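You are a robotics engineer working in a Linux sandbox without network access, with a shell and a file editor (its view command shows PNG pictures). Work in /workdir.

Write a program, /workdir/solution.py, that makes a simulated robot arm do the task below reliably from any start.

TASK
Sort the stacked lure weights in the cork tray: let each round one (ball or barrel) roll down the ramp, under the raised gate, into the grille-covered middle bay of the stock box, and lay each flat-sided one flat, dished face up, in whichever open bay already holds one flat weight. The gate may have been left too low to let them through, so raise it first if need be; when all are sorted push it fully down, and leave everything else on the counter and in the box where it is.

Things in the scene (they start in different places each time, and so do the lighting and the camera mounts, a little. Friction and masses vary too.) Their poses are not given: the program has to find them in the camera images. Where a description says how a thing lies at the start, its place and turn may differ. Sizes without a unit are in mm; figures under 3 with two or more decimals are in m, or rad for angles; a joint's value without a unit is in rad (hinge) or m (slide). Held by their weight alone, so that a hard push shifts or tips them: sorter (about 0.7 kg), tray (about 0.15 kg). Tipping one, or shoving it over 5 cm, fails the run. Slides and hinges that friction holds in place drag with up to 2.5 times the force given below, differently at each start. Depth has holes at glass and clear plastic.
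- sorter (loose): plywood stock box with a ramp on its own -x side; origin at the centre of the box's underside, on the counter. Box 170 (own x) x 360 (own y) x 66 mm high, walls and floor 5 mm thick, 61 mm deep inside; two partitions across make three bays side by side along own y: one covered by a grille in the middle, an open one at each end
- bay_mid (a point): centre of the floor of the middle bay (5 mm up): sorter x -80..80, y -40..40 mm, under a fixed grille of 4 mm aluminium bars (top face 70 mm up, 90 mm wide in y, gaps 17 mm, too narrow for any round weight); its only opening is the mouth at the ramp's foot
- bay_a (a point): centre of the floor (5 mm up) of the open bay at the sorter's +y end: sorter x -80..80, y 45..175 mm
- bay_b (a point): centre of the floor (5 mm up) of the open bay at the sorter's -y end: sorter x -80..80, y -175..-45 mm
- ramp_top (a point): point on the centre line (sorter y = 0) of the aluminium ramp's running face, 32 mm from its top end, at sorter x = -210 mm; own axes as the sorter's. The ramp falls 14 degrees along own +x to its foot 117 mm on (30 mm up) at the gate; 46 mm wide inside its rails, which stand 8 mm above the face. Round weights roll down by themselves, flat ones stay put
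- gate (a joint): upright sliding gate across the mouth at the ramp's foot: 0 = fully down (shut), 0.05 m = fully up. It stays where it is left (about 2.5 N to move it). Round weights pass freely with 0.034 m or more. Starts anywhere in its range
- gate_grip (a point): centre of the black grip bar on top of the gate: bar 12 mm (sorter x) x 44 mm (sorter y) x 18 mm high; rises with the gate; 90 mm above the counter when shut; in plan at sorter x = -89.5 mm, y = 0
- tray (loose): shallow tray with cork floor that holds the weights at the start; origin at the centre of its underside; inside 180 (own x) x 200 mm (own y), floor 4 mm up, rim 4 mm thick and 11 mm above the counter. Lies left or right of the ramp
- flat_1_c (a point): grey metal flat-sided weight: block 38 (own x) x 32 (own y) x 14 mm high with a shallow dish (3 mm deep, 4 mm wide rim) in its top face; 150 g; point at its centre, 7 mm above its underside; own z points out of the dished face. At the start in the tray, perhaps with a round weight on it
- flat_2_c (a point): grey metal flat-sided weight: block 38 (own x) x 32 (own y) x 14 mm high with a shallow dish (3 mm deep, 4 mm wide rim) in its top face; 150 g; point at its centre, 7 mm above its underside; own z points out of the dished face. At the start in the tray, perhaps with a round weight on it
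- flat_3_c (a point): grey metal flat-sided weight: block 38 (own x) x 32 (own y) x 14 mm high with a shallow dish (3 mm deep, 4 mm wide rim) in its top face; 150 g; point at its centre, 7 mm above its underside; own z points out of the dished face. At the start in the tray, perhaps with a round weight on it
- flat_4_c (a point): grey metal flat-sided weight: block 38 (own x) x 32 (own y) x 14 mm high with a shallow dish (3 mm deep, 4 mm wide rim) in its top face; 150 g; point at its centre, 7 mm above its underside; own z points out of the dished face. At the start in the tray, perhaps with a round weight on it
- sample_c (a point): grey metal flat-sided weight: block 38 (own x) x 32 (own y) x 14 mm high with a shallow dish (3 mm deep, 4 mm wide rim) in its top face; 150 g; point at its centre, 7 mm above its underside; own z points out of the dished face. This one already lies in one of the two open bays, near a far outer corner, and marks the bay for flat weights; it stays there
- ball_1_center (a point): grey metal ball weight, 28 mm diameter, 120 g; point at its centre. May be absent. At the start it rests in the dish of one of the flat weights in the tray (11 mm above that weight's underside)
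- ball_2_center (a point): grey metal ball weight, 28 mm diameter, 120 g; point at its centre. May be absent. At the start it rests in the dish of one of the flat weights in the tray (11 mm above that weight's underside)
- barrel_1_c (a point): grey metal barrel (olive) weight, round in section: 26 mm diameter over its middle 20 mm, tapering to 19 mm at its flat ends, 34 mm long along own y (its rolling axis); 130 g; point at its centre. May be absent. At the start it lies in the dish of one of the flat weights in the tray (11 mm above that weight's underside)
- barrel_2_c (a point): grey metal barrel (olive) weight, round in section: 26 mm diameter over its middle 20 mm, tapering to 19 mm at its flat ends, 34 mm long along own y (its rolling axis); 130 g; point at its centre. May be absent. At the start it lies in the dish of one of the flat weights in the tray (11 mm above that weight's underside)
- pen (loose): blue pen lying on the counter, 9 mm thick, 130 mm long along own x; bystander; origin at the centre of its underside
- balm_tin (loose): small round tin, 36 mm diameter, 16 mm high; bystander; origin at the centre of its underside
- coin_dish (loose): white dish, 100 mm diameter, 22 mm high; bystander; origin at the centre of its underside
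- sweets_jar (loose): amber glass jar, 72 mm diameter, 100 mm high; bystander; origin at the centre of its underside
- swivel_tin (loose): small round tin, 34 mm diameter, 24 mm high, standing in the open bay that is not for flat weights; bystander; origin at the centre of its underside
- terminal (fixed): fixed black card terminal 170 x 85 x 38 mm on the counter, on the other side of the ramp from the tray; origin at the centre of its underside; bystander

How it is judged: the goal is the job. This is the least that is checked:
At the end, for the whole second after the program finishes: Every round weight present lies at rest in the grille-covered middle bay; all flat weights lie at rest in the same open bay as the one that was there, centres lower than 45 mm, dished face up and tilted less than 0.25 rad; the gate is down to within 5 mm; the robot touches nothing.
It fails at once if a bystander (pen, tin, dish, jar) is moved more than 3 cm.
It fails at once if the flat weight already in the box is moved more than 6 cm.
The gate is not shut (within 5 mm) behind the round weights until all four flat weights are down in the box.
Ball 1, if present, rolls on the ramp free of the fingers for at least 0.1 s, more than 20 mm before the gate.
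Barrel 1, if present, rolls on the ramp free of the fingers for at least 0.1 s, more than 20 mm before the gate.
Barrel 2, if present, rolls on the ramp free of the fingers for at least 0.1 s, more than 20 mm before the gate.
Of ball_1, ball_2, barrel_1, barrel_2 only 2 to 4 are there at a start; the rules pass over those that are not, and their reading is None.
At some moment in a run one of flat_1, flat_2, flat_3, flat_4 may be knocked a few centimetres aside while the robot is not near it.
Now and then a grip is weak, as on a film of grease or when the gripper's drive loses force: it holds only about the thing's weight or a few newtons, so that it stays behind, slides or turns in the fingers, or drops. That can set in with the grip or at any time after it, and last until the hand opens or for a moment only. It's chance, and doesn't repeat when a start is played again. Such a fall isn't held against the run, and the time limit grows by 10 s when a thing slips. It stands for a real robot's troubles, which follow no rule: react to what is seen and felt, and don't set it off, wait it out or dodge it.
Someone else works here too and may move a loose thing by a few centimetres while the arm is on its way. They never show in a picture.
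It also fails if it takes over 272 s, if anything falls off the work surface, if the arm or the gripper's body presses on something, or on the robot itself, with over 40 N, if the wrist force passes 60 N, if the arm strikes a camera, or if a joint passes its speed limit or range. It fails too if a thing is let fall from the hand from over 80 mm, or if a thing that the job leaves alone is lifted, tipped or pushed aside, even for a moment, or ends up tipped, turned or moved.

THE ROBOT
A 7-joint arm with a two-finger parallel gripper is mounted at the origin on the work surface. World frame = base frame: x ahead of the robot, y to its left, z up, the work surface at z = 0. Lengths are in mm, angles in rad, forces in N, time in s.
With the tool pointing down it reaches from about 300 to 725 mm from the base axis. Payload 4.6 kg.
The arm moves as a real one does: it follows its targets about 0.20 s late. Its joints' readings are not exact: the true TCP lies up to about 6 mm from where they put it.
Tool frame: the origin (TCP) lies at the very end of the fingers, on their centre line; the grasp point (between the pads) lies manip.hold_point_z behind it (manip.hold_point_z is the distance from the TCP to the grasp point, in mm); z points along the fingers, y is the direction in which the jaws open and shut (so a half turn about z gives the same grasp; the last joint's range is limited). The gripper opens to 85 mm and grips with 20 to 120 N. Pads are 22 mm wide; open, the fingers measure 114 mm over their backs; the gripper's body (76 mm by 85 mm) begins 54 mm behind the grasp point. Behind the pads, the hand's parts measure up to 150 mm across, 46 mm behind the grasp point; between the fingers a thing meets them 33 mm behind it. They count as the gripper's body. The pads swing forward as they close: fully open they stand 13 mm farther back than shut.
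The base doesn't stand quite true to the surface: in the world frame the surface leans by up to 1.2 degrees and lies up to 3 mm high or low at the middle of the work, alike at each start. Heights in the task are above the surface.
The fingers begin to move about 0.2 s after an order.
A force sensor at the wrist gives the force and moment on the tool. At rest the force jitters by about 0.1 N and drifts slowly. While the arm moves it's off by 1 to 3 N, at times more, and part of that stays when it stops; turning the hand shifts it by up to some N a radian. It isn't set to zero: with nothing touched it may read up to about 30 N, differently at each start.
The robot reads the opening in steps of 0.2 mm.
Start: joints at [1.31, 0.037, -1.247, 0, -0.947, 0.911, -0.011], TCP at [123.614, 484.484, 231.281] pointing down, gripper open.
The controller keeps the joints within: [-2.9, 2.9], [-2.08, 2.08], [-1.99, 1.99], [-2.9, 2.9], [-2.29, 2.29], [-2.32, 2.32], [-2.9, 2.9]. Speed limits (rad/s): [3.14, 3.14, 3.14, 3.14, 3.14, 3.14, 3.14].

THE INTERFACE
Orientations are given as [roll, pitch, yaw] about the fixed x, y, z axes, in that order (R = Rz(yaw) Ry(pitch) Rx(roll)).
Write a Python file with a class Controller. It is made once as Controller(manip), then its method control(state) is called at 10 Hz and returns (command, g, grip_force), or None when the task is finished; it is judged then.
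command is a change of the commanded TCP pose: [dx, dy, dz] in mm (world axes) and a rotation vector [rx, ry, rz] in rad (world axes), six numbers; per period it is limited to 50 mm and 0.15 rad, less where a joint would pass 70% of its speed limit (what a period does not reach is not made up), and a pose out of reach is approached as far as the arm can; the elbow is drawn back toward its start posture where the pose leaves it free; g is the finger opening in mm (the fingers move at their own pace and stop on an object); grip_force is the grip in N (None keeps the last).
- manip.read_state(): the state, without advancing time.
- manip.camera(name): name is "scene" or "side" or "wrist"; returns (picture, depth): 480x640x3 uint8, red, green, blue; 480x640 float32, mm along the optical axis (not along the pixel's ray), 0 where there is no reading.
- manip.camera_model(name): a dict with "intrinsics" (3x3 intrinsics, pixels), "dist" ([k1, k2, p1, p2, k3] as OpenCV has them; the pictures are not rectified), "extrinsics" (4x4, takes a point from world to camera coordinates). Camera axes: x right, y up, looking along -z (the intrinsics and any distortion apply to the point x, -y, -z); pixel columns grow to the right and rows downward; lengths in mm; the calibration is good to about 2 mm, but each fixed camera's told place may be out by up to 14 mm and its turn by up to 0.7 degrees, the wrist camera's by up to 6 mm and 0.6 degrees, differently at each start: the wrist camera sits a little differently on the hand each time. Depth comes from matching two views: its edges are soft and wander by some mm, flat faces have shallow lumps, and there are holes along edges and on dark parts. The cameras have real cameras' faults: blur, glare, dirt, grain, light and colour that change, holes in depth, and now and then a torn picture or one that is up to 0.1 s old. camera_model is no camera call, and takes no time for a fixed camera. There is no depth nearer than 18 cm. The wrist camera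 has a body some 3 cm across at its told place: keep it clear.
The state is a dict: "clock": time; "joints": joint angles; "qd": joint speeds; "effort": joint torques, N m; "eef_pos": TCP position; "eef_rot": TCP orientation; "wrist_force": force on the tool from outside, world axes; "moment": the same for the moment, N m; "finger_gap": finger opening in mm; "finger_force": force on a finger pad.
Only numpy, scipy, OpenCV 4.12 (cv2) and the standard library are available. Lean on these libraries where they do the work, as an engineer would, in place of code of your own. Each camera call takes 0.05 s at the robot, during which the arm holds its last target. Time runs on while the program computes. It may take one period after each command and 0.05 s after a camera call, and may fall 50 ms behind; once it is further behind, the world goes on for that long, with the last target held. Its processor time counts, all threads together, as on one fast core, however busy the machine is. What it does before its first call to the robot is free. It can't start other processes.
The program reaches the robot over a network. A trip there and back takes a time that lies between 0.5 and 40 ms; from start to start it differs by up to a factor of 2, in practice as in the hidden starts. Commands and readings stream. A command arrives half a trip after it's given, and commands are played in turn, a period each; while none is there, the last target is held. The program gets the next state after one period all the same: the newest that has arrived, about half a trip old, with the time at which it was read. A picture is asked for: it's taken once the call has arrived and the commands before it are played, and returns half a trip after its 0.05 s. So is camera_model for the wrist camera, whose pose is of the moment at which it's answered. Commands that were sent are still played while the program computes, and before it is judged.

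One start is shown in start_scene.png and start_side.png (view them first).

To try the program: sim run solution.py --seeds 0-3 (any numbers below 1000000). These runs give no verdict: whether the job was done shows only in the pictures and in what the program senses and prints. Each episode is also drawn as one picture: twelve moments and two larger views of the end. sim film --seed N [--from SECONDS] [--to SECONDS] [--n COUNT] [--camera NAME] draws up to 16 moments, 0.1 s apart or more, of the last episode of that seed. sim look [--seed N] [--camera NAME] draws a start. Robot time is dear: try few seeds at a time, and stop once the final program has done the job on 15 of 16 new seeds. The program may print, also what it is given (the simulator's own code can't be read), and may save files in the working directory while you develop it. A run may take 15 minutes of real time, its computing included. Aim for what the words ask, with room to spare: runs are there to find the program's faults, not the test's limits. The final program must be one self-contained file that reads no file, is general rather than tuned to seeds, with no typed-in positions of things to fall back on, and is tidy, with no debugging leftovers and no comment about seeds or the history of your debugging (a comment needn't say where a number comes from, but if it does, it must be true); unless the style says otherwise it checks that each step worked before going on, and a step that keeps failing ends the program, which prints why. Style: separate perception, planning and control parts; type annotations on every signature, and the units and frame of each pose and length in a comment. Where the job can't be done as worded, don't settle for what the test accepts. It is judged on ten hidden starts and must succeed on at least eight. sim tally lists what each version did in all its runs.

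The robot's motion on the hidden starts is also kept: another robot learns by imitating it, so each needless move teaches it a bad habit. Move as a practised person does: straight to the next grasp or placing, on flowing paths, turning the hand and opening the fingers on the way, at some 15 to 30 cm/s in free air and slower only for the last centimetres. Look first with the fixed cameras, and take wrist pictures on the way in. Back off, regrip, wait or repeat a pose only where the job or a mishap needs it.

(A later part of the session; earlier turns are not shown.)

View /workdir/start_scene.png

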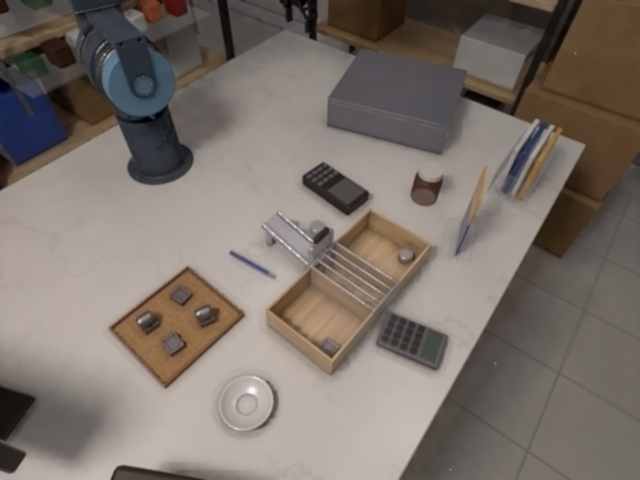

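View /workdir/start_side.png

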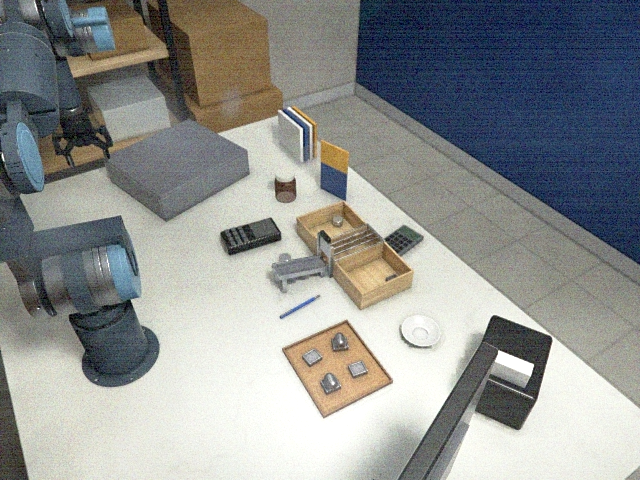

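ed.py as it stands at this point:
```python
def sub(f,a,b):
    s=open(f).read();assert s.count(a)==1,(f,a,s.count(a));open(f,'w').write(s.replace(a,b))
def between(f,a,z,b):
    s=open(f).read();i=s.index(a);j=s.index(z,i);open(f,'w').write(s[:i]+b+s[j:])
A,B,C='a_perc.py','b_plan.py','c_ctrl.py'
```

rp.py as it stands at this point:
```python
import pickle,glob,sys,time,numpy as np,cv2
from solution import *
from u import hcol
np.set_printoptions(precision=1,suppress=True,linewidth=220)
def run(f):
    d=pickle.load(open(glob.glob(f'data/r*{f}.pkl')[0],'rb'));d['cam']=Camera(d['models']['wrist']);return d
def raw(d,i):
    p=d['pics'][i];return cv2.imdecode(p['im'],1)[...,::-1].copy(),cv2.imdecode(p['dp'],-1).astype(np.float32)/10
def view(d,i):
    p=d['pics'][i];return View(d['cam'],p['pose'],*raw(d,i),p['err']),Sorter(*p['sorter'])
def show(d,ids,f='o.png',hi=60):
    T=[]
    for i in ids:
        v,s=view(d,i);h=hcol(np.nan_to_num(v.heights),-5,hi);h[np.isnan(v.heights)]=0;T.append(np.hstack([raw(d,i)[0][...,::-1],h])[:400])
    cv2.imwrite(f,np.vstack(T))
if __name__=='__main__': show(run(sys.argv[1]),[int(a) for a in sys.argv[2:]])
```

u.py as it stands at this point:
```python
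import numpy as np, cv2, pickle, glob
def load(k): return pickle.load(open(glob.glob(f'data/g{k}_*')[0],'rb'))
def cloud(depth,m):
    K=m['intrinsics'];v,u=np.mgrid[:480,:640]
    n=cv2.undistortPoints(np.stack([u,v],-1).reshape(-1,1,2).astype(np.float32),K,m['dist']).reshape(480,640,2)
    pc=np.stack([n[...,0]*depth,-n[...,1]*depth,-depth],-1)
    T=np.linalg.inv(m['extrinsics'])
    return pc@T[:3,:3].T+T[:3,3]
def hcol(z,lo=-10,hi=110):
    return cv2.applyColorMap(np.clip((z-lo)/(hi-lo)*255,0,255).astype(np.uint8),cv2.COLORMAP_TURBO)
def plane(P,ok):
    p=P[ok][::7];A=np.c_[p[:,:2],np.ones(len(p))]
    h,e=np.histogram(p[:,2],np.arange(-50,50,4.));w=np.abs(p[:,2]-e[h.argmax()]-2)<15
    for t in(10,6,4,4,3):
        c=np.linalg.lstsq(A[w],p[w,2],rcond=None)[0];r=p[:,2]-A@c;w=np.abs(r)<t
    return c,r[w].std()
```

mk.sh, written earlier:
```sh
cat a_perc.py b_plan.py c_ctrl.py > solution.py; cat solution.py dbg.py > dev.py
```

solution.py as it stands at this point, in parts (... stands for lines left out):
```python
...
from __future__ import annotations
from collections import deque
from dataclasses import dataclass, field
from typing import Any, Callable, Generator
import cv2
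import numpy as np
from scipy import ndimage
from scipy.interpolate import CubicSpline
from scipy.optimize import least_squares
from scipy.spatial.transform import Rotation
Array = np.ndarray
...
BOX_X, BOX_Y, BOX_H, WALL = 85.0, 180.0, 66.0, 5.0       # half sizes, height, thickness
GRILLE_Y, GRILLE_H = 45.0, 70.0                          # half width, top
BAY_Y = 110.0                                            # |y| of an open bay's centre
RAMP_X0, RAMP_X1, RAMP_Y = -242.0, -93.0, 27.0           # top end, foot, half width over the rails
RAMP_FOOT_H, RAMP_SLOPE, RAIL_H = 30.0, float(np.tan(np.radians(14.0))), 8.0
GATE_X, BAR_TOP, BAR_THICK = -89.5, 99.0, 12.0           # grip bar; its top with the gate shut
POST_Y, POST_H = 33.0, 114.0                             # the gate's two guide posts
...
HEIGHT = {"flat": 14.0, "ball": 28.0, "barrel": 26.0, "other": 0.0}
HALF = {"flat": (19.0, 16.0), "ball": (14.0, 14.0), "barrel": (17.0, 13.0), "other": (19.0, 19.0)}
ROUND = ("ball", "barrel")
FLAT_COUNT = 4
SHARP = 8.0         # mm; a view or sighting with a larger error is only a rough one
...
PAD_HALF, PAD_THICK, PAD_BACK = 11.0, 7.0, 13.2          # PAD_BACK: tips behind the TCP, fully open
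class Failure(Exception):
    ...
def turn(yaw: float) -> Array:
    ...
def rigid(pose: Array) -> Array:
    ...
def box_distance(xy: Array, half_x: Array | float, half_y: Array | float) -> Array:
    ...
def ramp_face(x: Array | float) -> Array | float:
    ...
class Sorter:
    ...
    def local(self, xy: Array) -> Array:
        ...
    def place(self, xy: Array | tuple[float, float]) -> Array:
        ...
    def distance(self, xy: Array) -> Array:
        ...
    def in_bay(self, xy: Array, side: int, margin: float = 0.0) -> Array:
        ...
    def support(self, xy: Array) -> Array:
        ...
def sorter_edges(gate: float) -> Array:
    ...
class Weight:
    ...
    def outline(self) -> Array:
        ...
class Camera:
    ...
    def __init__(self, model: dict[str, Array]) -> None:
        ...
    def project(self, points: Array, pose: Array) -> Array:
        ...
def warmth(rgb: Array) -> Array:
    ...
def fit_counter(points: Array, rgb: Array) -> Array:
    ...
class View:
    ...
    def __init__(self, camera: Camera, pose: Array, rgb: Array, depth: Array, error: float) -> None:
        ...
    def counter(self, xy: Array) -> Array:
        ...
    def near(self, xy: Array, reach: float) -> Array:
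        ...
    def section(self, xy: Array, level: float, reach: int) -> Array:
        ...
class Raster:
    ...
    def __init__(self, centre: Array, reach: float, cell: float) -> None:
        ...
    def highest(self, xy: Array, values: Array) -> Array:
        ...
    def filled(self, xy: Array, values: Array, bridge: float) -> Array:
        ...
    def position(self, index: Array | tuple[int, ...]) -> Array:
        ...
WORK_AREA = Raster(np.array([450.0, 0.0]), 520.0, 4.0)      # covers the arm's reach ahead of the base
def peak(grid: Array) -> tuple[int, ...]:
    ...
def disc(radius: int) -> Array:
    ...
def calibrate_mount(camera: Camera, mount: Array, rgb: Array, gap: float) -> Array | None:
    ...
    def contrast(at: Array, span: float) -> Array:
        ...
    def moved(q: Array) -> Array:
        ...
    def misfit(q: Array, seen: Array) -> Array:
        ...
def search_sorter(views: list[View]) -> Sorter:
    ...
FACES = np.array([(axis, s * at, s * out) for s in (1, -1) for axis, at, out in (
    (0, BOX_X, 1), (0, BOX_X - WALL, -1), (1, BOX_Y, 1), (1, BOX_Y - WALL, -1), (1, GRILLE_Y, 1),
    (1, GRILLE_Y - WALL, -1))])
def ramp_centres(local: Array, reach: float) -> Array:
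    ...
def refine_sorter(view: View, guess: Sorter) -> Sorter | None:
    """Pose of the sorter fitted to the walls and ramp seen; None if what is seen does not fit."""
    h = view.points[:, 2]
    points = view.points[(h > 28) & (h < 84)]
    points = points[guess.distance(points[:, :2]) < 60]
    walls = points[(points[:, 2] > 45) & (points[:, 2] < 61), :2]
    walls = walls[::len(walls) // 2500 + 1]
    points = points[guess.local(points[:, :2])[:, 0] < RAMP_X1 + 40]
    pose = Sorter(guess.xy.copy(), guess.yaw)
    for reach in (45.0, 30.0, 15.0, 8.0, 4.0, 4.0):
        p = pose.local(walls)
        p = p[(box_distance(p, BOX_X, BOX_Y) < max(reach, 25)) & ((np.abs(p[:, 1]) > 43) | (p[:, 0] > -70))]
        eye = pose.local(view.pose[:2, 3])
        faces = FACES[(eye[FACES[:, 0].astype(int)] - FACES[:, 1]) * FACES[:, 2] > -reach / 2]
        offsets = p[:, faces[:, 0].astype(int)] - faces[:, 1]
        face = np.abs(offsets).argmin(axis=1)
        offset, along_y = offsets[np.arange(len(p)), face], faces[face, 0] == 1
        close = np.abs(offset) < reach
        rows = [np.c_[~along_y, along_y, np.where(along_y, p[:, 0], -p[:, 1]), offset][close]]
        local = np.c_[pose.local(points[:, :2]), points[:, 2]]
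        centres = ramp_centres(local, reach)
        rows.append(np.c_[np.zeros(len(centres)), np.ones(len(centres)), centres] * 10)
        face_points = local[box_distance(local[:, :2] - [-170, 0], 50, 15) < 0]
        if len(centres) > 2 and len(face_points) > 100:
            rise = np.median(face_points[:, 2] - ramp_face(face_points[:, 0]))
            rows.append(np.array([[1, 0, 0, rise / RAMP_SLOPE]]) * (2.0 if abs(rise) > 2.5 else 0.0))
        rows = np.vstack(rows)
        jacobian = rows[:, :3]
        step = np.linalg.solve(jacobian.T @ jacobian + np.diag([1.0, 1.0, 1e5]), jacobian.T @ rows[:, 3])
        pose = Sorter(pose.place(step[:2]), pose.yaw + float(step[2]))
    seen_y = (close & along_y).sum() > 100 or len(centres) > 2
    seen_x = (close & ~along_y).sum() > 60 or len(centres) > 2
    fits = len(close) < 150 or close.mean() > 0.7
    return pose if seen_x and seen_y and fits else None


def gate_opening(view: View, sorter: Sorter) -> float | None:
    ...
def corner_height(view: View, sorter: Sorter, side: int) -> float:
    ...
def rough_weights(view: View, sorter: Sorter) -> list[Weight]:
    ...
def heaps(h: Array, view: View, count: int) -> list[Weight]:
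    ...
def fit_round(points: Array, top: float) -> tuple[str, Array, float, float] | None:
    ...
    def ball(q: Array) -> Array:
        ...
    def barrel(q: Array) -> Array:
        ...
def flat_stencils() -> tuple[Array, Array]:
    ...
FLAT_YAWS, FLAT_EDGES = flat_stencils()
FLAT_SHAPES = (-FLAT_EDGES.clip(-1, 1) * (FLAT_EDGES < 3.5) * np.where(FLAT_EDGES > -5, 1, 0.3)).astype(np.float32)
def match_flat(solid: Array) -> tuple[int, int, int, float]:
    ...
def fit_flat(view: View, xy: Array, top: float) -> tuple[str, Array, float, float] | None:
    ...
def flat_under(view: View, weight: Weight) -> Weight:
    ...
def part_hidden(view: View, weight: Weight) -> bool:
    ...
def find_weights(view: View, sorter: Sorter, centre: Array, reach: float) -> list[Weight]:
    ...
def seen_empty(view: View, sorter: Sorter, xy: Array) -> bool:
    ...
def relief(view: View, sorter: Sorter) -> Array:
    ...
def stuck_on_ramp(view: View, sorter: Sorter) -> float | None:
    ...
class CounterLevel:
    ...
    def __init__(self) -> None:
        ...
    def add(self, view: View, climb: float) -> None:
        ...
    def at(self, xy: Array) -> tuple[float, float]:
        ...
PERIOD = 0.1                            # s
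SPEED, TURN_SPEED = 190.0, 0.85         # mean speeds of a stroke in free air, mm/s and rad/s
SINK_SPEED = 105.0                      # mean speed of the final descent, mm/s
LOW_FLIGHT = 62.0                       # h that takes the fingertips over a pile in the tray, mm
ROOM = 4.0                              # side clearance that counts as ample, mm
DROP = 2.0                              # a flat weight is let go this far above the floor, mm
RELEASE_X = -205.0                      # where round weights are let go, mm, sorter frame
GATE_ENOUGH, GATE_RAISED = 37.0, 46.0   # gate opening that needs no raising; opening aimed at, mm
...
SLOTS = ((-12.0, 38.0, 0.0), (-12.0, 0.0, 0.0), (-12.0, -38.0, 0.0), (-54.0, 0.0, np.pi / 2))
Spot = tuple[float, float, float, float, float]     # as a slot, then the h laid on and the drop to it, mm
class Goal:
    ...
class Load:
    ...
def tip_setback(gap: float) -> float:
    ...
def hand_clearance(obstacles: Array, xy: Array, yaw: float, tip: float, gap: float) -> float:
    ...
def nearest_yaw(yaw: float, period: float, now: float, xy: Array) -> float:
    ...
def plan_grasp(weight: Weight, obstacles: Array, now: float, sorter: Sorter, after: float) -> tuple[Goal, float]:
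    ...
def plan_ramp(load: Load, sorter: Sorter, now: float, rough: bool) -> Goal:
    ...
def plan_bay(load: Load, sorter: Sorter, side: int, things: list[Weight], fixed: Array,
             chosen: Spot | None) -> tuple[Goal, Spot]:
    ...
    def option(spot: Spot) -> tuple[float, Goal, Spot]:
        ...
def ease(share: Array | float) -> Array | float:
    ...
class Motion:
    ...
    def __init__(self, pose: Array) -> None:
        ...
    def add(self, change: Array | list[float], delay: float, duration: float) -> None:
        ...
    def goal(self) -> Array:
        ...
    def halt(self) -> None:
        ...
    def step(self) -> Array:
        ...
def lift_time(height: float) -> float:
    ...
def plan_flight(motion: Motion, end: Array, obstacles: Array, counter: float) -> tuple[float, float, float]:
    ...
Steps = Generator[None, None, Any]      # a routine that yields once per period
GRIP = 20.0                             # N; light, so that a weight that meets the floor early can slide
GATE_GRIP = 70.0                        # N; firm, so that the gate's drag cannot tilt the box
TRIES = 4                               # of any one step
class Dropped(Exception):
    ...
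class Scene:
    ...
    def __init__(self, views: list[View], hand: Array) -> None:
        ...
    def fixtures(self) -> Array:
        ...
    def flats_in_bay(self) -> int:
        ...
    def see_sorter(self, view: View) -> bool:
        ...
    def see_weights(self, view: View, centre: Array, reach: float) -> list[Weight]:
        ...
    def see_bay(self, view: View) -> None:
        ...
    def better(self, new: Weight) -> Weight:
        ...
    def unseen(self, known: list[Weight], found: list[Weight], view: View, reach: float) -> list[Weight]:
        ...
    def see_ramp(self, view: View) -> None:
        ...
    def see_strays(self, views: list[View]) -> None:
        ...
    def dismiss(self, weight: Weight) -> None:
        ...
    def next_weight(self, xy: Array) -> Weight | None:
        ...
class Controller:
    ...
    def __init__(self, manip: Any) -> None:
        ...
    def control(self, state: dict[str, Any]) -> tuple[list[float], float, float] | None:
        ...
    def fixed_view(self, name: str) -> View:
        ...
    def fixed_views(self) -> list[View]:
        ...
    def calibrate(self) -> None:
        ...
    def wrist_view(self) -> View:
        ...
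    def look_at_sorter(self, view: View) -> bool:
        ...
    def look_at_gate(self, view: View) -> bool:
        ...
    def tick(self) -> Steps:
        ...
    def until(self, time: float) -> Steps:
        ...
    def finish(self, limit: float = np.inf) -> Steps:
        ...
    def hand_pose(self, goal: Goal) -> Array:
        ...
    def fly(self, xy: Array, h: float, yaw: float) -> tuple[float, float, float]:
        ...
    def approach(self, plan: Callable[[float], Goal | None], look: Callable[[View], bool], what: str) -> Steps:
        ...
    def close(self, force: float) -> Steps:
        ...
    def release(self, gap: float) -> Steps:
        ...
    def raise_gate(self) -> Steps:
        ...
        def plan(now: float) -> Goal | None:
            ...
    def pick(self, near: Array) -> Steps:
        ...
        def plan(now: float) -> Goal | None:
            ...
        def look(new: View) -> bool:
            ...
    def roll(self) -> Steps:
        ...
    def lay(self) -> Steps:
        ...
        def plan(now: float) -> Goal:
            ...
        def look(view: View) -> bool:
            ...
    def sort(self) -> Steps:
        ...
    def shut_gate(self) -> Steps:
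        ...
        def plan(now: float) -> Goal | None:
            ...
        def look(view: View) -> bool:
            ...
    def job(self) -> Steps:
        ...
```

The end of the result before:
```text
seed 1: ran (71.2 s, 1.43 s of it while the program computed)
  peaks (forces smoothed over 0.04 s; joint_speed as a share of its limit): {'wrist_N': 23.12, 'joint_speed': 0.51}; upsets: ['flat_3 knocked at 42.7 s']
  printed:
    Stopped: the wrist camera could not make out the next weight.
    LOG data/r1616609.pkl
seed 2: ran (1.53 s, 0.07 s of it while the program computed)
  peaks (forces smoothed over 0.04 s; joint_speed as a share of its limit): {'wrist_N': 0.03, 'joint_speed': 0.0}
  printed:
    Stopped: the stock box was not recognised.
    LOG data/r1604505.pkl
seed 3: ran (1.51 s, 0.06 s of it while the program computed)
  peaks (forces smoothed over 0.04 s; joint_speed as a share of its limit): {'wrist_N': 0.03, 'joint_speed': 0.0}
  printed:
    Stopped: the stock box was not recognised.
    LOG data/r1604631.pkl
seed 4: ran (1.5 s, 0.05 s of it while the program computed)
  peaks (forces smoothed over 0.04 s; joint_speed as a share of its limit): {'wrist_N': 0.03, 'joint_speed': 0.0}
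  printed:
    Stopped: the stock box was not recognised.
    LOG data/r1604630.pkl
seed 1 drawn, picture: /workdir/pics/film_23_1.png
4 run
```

```bash
cd /workdir; python3 - <<'E'
from ed import *
sub(A,'''    fits = len(close) < 150 or close.mean() > 0.7
''','''    misfit = np.abs(offset[np.abs(p[:, 1]) > 47])       # the grille's bars smear the depth under them
    fits = len(misfit) < 150 or np.mean(misfit < 3 + view.pose[2, 3] / 250) > 0.7
''')
E
sh mk.sh; cat > t2.py <<'E'
from rp import *
import u
cams={}
def fx(k,models,pics):
    V=[]
    for n,p in zip(('scene','side'),pics):
        c=cams.get(n) or Camera(models[n]);cams[n]=c
        V.append(View(c,np.linalg.inv(models[n]['extrinsics']),*p,15))
    g=search_sorter(V);F=[refine_sorter(v,g) for v in V]
    s=Scene(V,np.array([124,484.]))
    print(k,[None if f is None else (f.xy,round(f.yaw,3),round(gate_opening(v,f) or -9,1),round(corner_height(v,f,1)-corner_height(v,f,-1),1)) for f,v in zip(F,V)].__repr__().replace('array',''),s.side,s.rounds,len(s.loose),len(s.clutter))
    return s
if __name__=='__main__':
  for k in range(12):
    d=u.load(k);s=fx(k,{n:d[n+'_m'] for n in('scene','side')},[d[n][0] for n in('scene','side')])
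  c=s.clutter;c=c[(c[:,2]>110)];print(c[c[:,0]>700].min(0),c[c[:,0]>700].max(0),c[c[:,0]<=700])
  for f in('1568478','1567053'):
    d=run(f)
    for i,p in enumerate(d['pics']):
      if 'pose' in p:
        v,s=view(d,i);r=refine_sorter(v,s);r2=refine_sorter(v,Sorter(s.xy+[20,25],s.yaw-.08));print(i,v.pose[:3,3].round(),[None if x is None else (x.xy,round(x.yaw,3)) for x in(r,r2)])
E
python3 t2.py; awk '$1>33' data/r1616609.txt | cut -c1-260
```

```text
0 [(([631.9, -27.1]), -0.073, 39.2, 9.3), (([630.5, -22.1]), -0.061, 35.0, 5.0)] -1 4 4 812
1 [(([676.3,   0.6]), 0.065, 41.6, -11.9), (([674.6,  -8.7]), 0.06, 38.4, -9.7)] 1 2 4 807
2 [(([ 619.7, -102.6]), -0.06, 37.5, -10.1), (([637.9, -99.5]), -0.052, 33.4, -8.4)] 1 4 4 821
3 [(([654.6,  -9.1]), 0.017, 29.8, -10.6), (([663.3, -15. ]), 0.007, 26.2, -9.5)] 1 3 4 875
4 [(([625.3,  70.7]), -0.05, 46.2, 10.0), (([628.4,  71.3]), -0.052, 43.5, 6.4)] -1 2 4 759
5 [(([670. , -77.6]), -0.023, 12.3, -11.3), (([667.2, -69.2]), -0.019, 6.2, -9.5)] 1 2 4 829
6 [(([671.6,  -7.5]), -0.01, 2.6, 9.6), (([681. ,  -2.5]), -0.024, 1.4, 2.2)] -1 4 4 747
7 [(([625.2,  22.9]), -0.041, 18.2, 10.3), (([624.6,  30.3]), -0.036, 16.5, 1.5)] -1 3 4 767
8 [(([653.9,  38. ]), 0.041, 22.6, -12.2), (([639. ,  27.7]), 0.03, 19.6, -5.8)] 1 3 4 918
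9 [(([667.7,  -9.8]), 0.038, 1.6, 9.2), (([663.6,   0.6]), 0.045, 1.2, 5.1)] -1 4 4 706
10 [(([643.1, -71.2]), -0.056, 37.0, -10.6), (([633.5, -62.9]), -0.044, 33.0, -9.5)] 1 2 4 730
11 [(([622.6, -88.5]), -0.062, 15.0, -11.8), (([634. , -77.1]), -0.057, 14.6, -11.1)] 1 2 4 835
[774.  208.  112.3] [866.  520.  191.6] []
3 [504. 133. 324.] [(array([652.5, -10.6]), 0.006), (array([652.5, -10.6]), 0.006)]
4 [551.  73. 312.] [(array([653.1, -10.7]), 0.008), (array([653.1, -10.7]), 0.008)]
5 [552.  72. 318.] [(array([650.3, -10.9]), 0.003), (array([650.3, -10.9]), 0.003)]
6 [ 563. -131.  299.] [(array([658.3, -37.2]), -0.075), (array([659. , -37.3]), -0.075)]
7 [ 608. -286.  229.] [(array([652.4,  -9.7]), 0.007), (array([652. ,  -9.4]), 0.01)]
8 [ 625. -273.  229.] [(array([652.7,  -9.9]), 0.005), (array([652.7,  -9.9]), 0.005)]
9 [529.  -2. 259.] [(array([651.8, -11.6]), 0.007), (array([651.8, -11.6]), 0.007)]
10 [ 536. -162.  246.] [(array([652.4, -10.6]), 0.008), (array([652.4, -10.6]), 0.008)]
11 [ 537. -239.  231.] [None, None]
13 [530.  -5. 260.] [(array([652.4, -11.6]), 0.007), (array([652.4, -11.6]), 0.007)]
14 [ 624. -358.  230.] [(array([653.7,  -9.3]), 0.008), (array([653.2,  -9.1]), 0.011)]
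16 [531.  -3. 259.] [(array([652.5, -11.6]), 0.006), (array([652.5, -11.6]), 0.006)]
17 [ 521. -246.  246.] [(array([652.9, -10.8]), 0.006), (array([652.9, -10.8]), 0.006)]
18 [ 499. -351.  232.] [(array([652.9, -10.6]), 0.006), (array([652.9, -10.6]), 0.006)]
20 [651.  52. 255.] [(array([652. , -12.3]), 0.007), (array([652. , -12.3]), 0.007)]
21 [ 532. -367.  231.] [None, None]
22 [651.  13. 255.] [(array([652. , -12.1]), 0.006), (array([652. , -12.1]), 0.006)]
25 [657.  11. 279.] [(array([652.1, -12.1]), 0.007), (array([652.1, -12.1]), 0.007)]
26 [651.  15. 280.] [(array([652.1, -12.1]), 0.006), (array([652.1, -12.1]), 0.006)]
27 [ 519. -319.  235.] [(array([650.9,  -9.3]), 0.026), (array([650.9,  -9.3]), 0.026)]
28 [682. 107. 256.] [(array([652.5, -11.4]), 0.006), (array([652.5, -11.4]), 0.006)]
29 [ 618. -406.  231.] [None, None]
30 [652. -27. 256.] [(array([652.1, -12. ]), 0.007), (array([652.1, -12. ]), 0.007)]
31 [671. -25. 252.] [(array([652. , -11.9]), 0.006), (array([652. , -11.9]), 0.006)]
34 [677. -29. 279.] [(array([652.3, -11.9]), 0.006), (array([652.3, -11.9]), 0.006)]
35 [672. -25. 279.] [(array([652.2, -11.9]), 0.006), (array([652.2, -11.9]), 0.006)]
36 [647.  -1. 337.] [(array([652.3, -11.2]), 0.005), (array([652.3, -11.2]), 0.005)]
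37 [646.   0. 285.] [(array([652.6, -10.9]), 0.005), (array([652.6, -10.9]), 0.005)]
3 [ 479. -215.  255.] [None, None]
4 [ 492. -257.  240.] [None, None]
5 [556.  -6. 260.] [(array([670.6,   0.2]), 0.063), (array([670.6,   0.2]), 0.063)]
6 [ 508. -292.  248.] [None, None]
7 [ 487. -409.  232.] [None, None]
9 [551.  -3. 259.] [(array([672.1,   0.4]), 0.063), (array([672.1,   0.4]), 0.063)]
10 [ 504. -249.  248.] [(array([670.8,   1.2]), 0.075), (array([670.8,   1.2]), 0.075)]
11 [ 458. -372.  233.] [(array([671.9,   1.3]), 0.064), (array([671.9,   1.3]), 0.064)]
13 [621. -29. 292.] [(array([671.5,  -0.7]), 0.063), (array([671.5,  -0.7]), 0.062)]
14 [663.  61. 254.] [(array([671.7,  -0.8]), 0.062), (array([671.7,  -0.9]), 0.062)]
15 [ 308. -263.  299.] [None, None]
16 [ 348. -380.  235.] [None, None]
17 [665.  22. 256.] [(array([671.2,  -0.2]), 0.055), (array([671.2,  -0.2]), 0.055)]
18 [ 377. -463.  235.] [None, None]
19 [667. -15. 255.] [(array([671.5,  -0.1]), 0.062), (array([671.5,  -0.1]), 0.062)]
20 [ 299. -460.  235.] [None, None]
21 [696. 117. 256.] [(array([672.3,   0.5]), 0.064), (array([672.3,   0.5]), 0.064)]
22 [669.   9. 336.] [(array([672. ,   0.6]), 0.063), (array([672. ,   0.6]), 0.063)]
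25 [553.  98. 296.] [(array([671.8,   1.3]), 0.06), (array([671.8,   1.3]), 0.06)]
26 [ 761. -115.  291.] [(array([672.4,   0.9]), 0.066), (array([673.1,   1.2]), 0.063)]
27 [ 798. -194.  229.] [None, None]
28 [ 799. -195.  253.] [(array([671.4,   1.2]), 0.059), (array([671.2,   1.2]), 0.058)]
29 [ 799. -195.  280.] [(array([672.8,   1.2]), 0.064), (array([672.8,   1.2]), 0.064)]
30 [ 799. -195.  306.] [(array([672.8,   1.2]), 0.063), (array([672.8,   1.2]), 0.063)]
36.0   pic 16 [ 405.5 -381.4   97. ] err 1.0 dz -1.1 (0.8)
36.0   found 43ms flat[ 403.7 -381.8]/156/17.8/e2 flat[ 327.7 -376.8]/153/17.4/e10
36.0   approach -> (array([ 403.7, -381.8]), 7.3, 1.15, 58.0)
36.7 close
37.2   close -> 37.49
37.2 lay
37.2   fly [655.3  68. ] 135 1.63 [0.2 2.7 2.8]
40.4   pic 17 [655.2  67.1 117.4] err 1.0 dz 0.6 (1.1)
40.4   sorter (array([670.6,   1.2]), 0.056)
40.4   found 46ms flat[708.5 154. ]/99/18.8/e2 flat[650.5 147. ]/96/18.9/e1 flat[652.5 105. ]/93/18.8/e2
40.4   approach -> (array([654.9,  68.4]), 10.5, 1.63, 44.49)
41.3 release
41.6 pick
41.6   fly [ 327.7 -378.8] 112 1.15 [0.4 2.9 3.1]
45.1   pic 18 [ 328.9 -377.2   99.2] err 1.3 dz -0.4 (1.1)
45.1   found 23ms flat[ 327.7 -377.8]/156/17.7/e2
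45.1   approach -> (array([ 327.7, -377.8]), 7.2, 1.15, 58.0)
45.8 close
46.3   close -> 37.49
46.3 lay
46.3   fly [610.6 108. ] 135 0.06 [0.2 3.  3. ]
49.7   pic 19 [610.2 106.8 119.3] err 1.3 dz 0.4 (1.2)
49.7   sorter (array([672. ,   0.3]), 0.063)
49.7   found 63ms flat[656.1  67.1]/3/18.7/e2 flat[654.1 106.1]/93/18.8/e2 flat[709.1 154.1]/96/18.8/e2 flat[635.1 154.1]/93/18.8/e2
49.7   fly [609.2 106.6] 135 0.06 [0.  0.3 0.3]
50.5   pic 20 [609.4 107.  115.8] err 0.7 dz 0.4 (1.2)
50.5   sorter (array([671.9,   0.3]), 0.063)
50.5   found 51ms flat[656.   67.1]/3/18.7/e1 flat[654.  106.1]/93/18.8/e1 flat[709.  153.1]/96/18.8/e1 flat[635.  154.1]/93/18.8/e1
50.5   approach -> (array([609.1, 106.6]), 21.5, 0.06, 44.49)
51.3 release
51.6 shut_gate
51.6   fly [582.6  -5.3] 215 0.06 [0.4 0.8 1. ]
53.0   pic 21 [583.9  -1.9 196.4] err 1.9 dz 0.5 (0.7)
53.0   sorter (array([671.5,   0.3]), 0.062)
53.0   gate 42.45574951171875
53.0   found 67ms other[654.7  78.1]/0/18.8/e3 flat[708.7 153.1]/96/18.7/e3 flat[610.7 107.1]/90/18.5/e3 flat[652.7 106.1]/93/18.6/e3 flat[634.7 152.1]/93/18.1/e3
53.0   approach -> None
53.0   shut_gate -> False
53.0   sorter None
53.0   sorter None
53.0 raise_gate
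53.0   approach -> None
53.0 pick
53.0   fly [662. 200.] 150 1.63 [0.  1.8 1.6]
54.8   pic 24 [646.  156.6 152. ] err 12.9 dz 0.4 (1.1)
54.8   found 67ms flat[708. 152.]/96/18.4/e14 flat[611. 107.]/87/18.7/e14 flat[634. 153.]/93/18.8/e14 flat[653. 107.]/93/18.3/e14 other[763.  83.]/0/0.0/e15 other[761. 139.]/0/28.7/e14 other[763. 107.]/0/0.0/e15 other[759. 161.]/0/0.0/e14
55.5   pic 25 [662.3 199.3 129.1] err 1.1 dz 0.3 (0.7)
55.5   found 83ms other[635. 151.]/0/19.5/e2 other[713. 159.]/0/19.1/e3 flat[653. 107.]/87/18.0/e11 other[691. 163.]/0/42.3/e10 other[655. 161.]/0/0.0/e2 other[761. 143.]/0/0.0/e3 other[613. 157.]/0/0.0/e2
55.5   fly [786. -56.] 138 0.06 [0.  1.8 1.6]
57.2   pic 26 [761.2  -1.7 127. ] err 14.9 dz 0.4 (1.2)
57.2   found 78ms other[ 727. -147.]/0/29.5/e17 flat[889. -59.]/102/17.4/e24 other[887.  -7.]/0/18.4/e24
57.9   pic 27 [786.4 -55.1 115.5] err 1.0 dz 0.1 (0.8)
57.9   found 47ms other[ 735. -145.]/0/29.5/e3 other[887.  -7.]/0/18.5/e9 flat[889. -59.]/102/17.4/e9
57.9   fly [786. -56.] 163 0.06 [0.  0.3 0.4]
58.8   pic 28 [783.4 -55.7 140.3] err 0.5 dz 0.2 (0.8)
58.8   found 82ms other[ 737. -141.]/0/29.5/e2 other[743. -97.]/0/0.0/e2 barrel[ 735.6 -135.7]/161/29.1/e2 other[743. -73.]/0/0.0/e2 other[887.  -7.]/0/18.4/e9 other[899. -69.]/0/18.4/e9
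58.8   fly [ 729.9 -133.7] 162 -0.33 [0.  0.8 0.6]
59.9   pic 29 [ 727.9 -130.9  142.8] err 2.2 dz 0.2 (1.1)
59.9   found 43ms other[ 728.6 -142.7]/0/29.5/e3
59.9   fly [ 729.9 -133.7] 162 -0.33 [0.  0.3 0.3]
60.7   pic 30 [ 726.  -133.4  142.1] err 0.6 dz -0.3 (1.1)
60.7   found 43ms other[ 728.6 -142.7]/0/29.4/e1
60.7   fly [379.9 406.3] 165 -1.25 [0.  3.4 3.2]
63.8   pic 31 [402.  365.3 160.8] err 9.1 dz -0.3 (1.6)
63.8   found 112ms 
64.6   pic 32 [376.6 406.1 151.8] err 1.0 dz -0.1 (0.9)
64.6   found 131ms 
64.6   fly [883.1 -60.2] 162 0.21 [0.  3.6 3.4]
68.1   pic 33 [798.5 -30.2 134.9] err 6.0 dz 0.3 (0.7)
68.1   found 27ms other[900. -68.]/0/18.3/e15
68.8   pic 34 [807.2 -52.9 121.6] err 0.6 dz 0.2 (0.8)
68.8   found 23ms other[900. -68.]/0/18.3/e9
68.8   fly [883.1 -60.2] 162 0.21 [0.  0.3 0.3]
69.5   pic 35 [806.7 -53.1 120.4] err 0.6 dz -0.4 (0.8)
69.5   found 7ms
```

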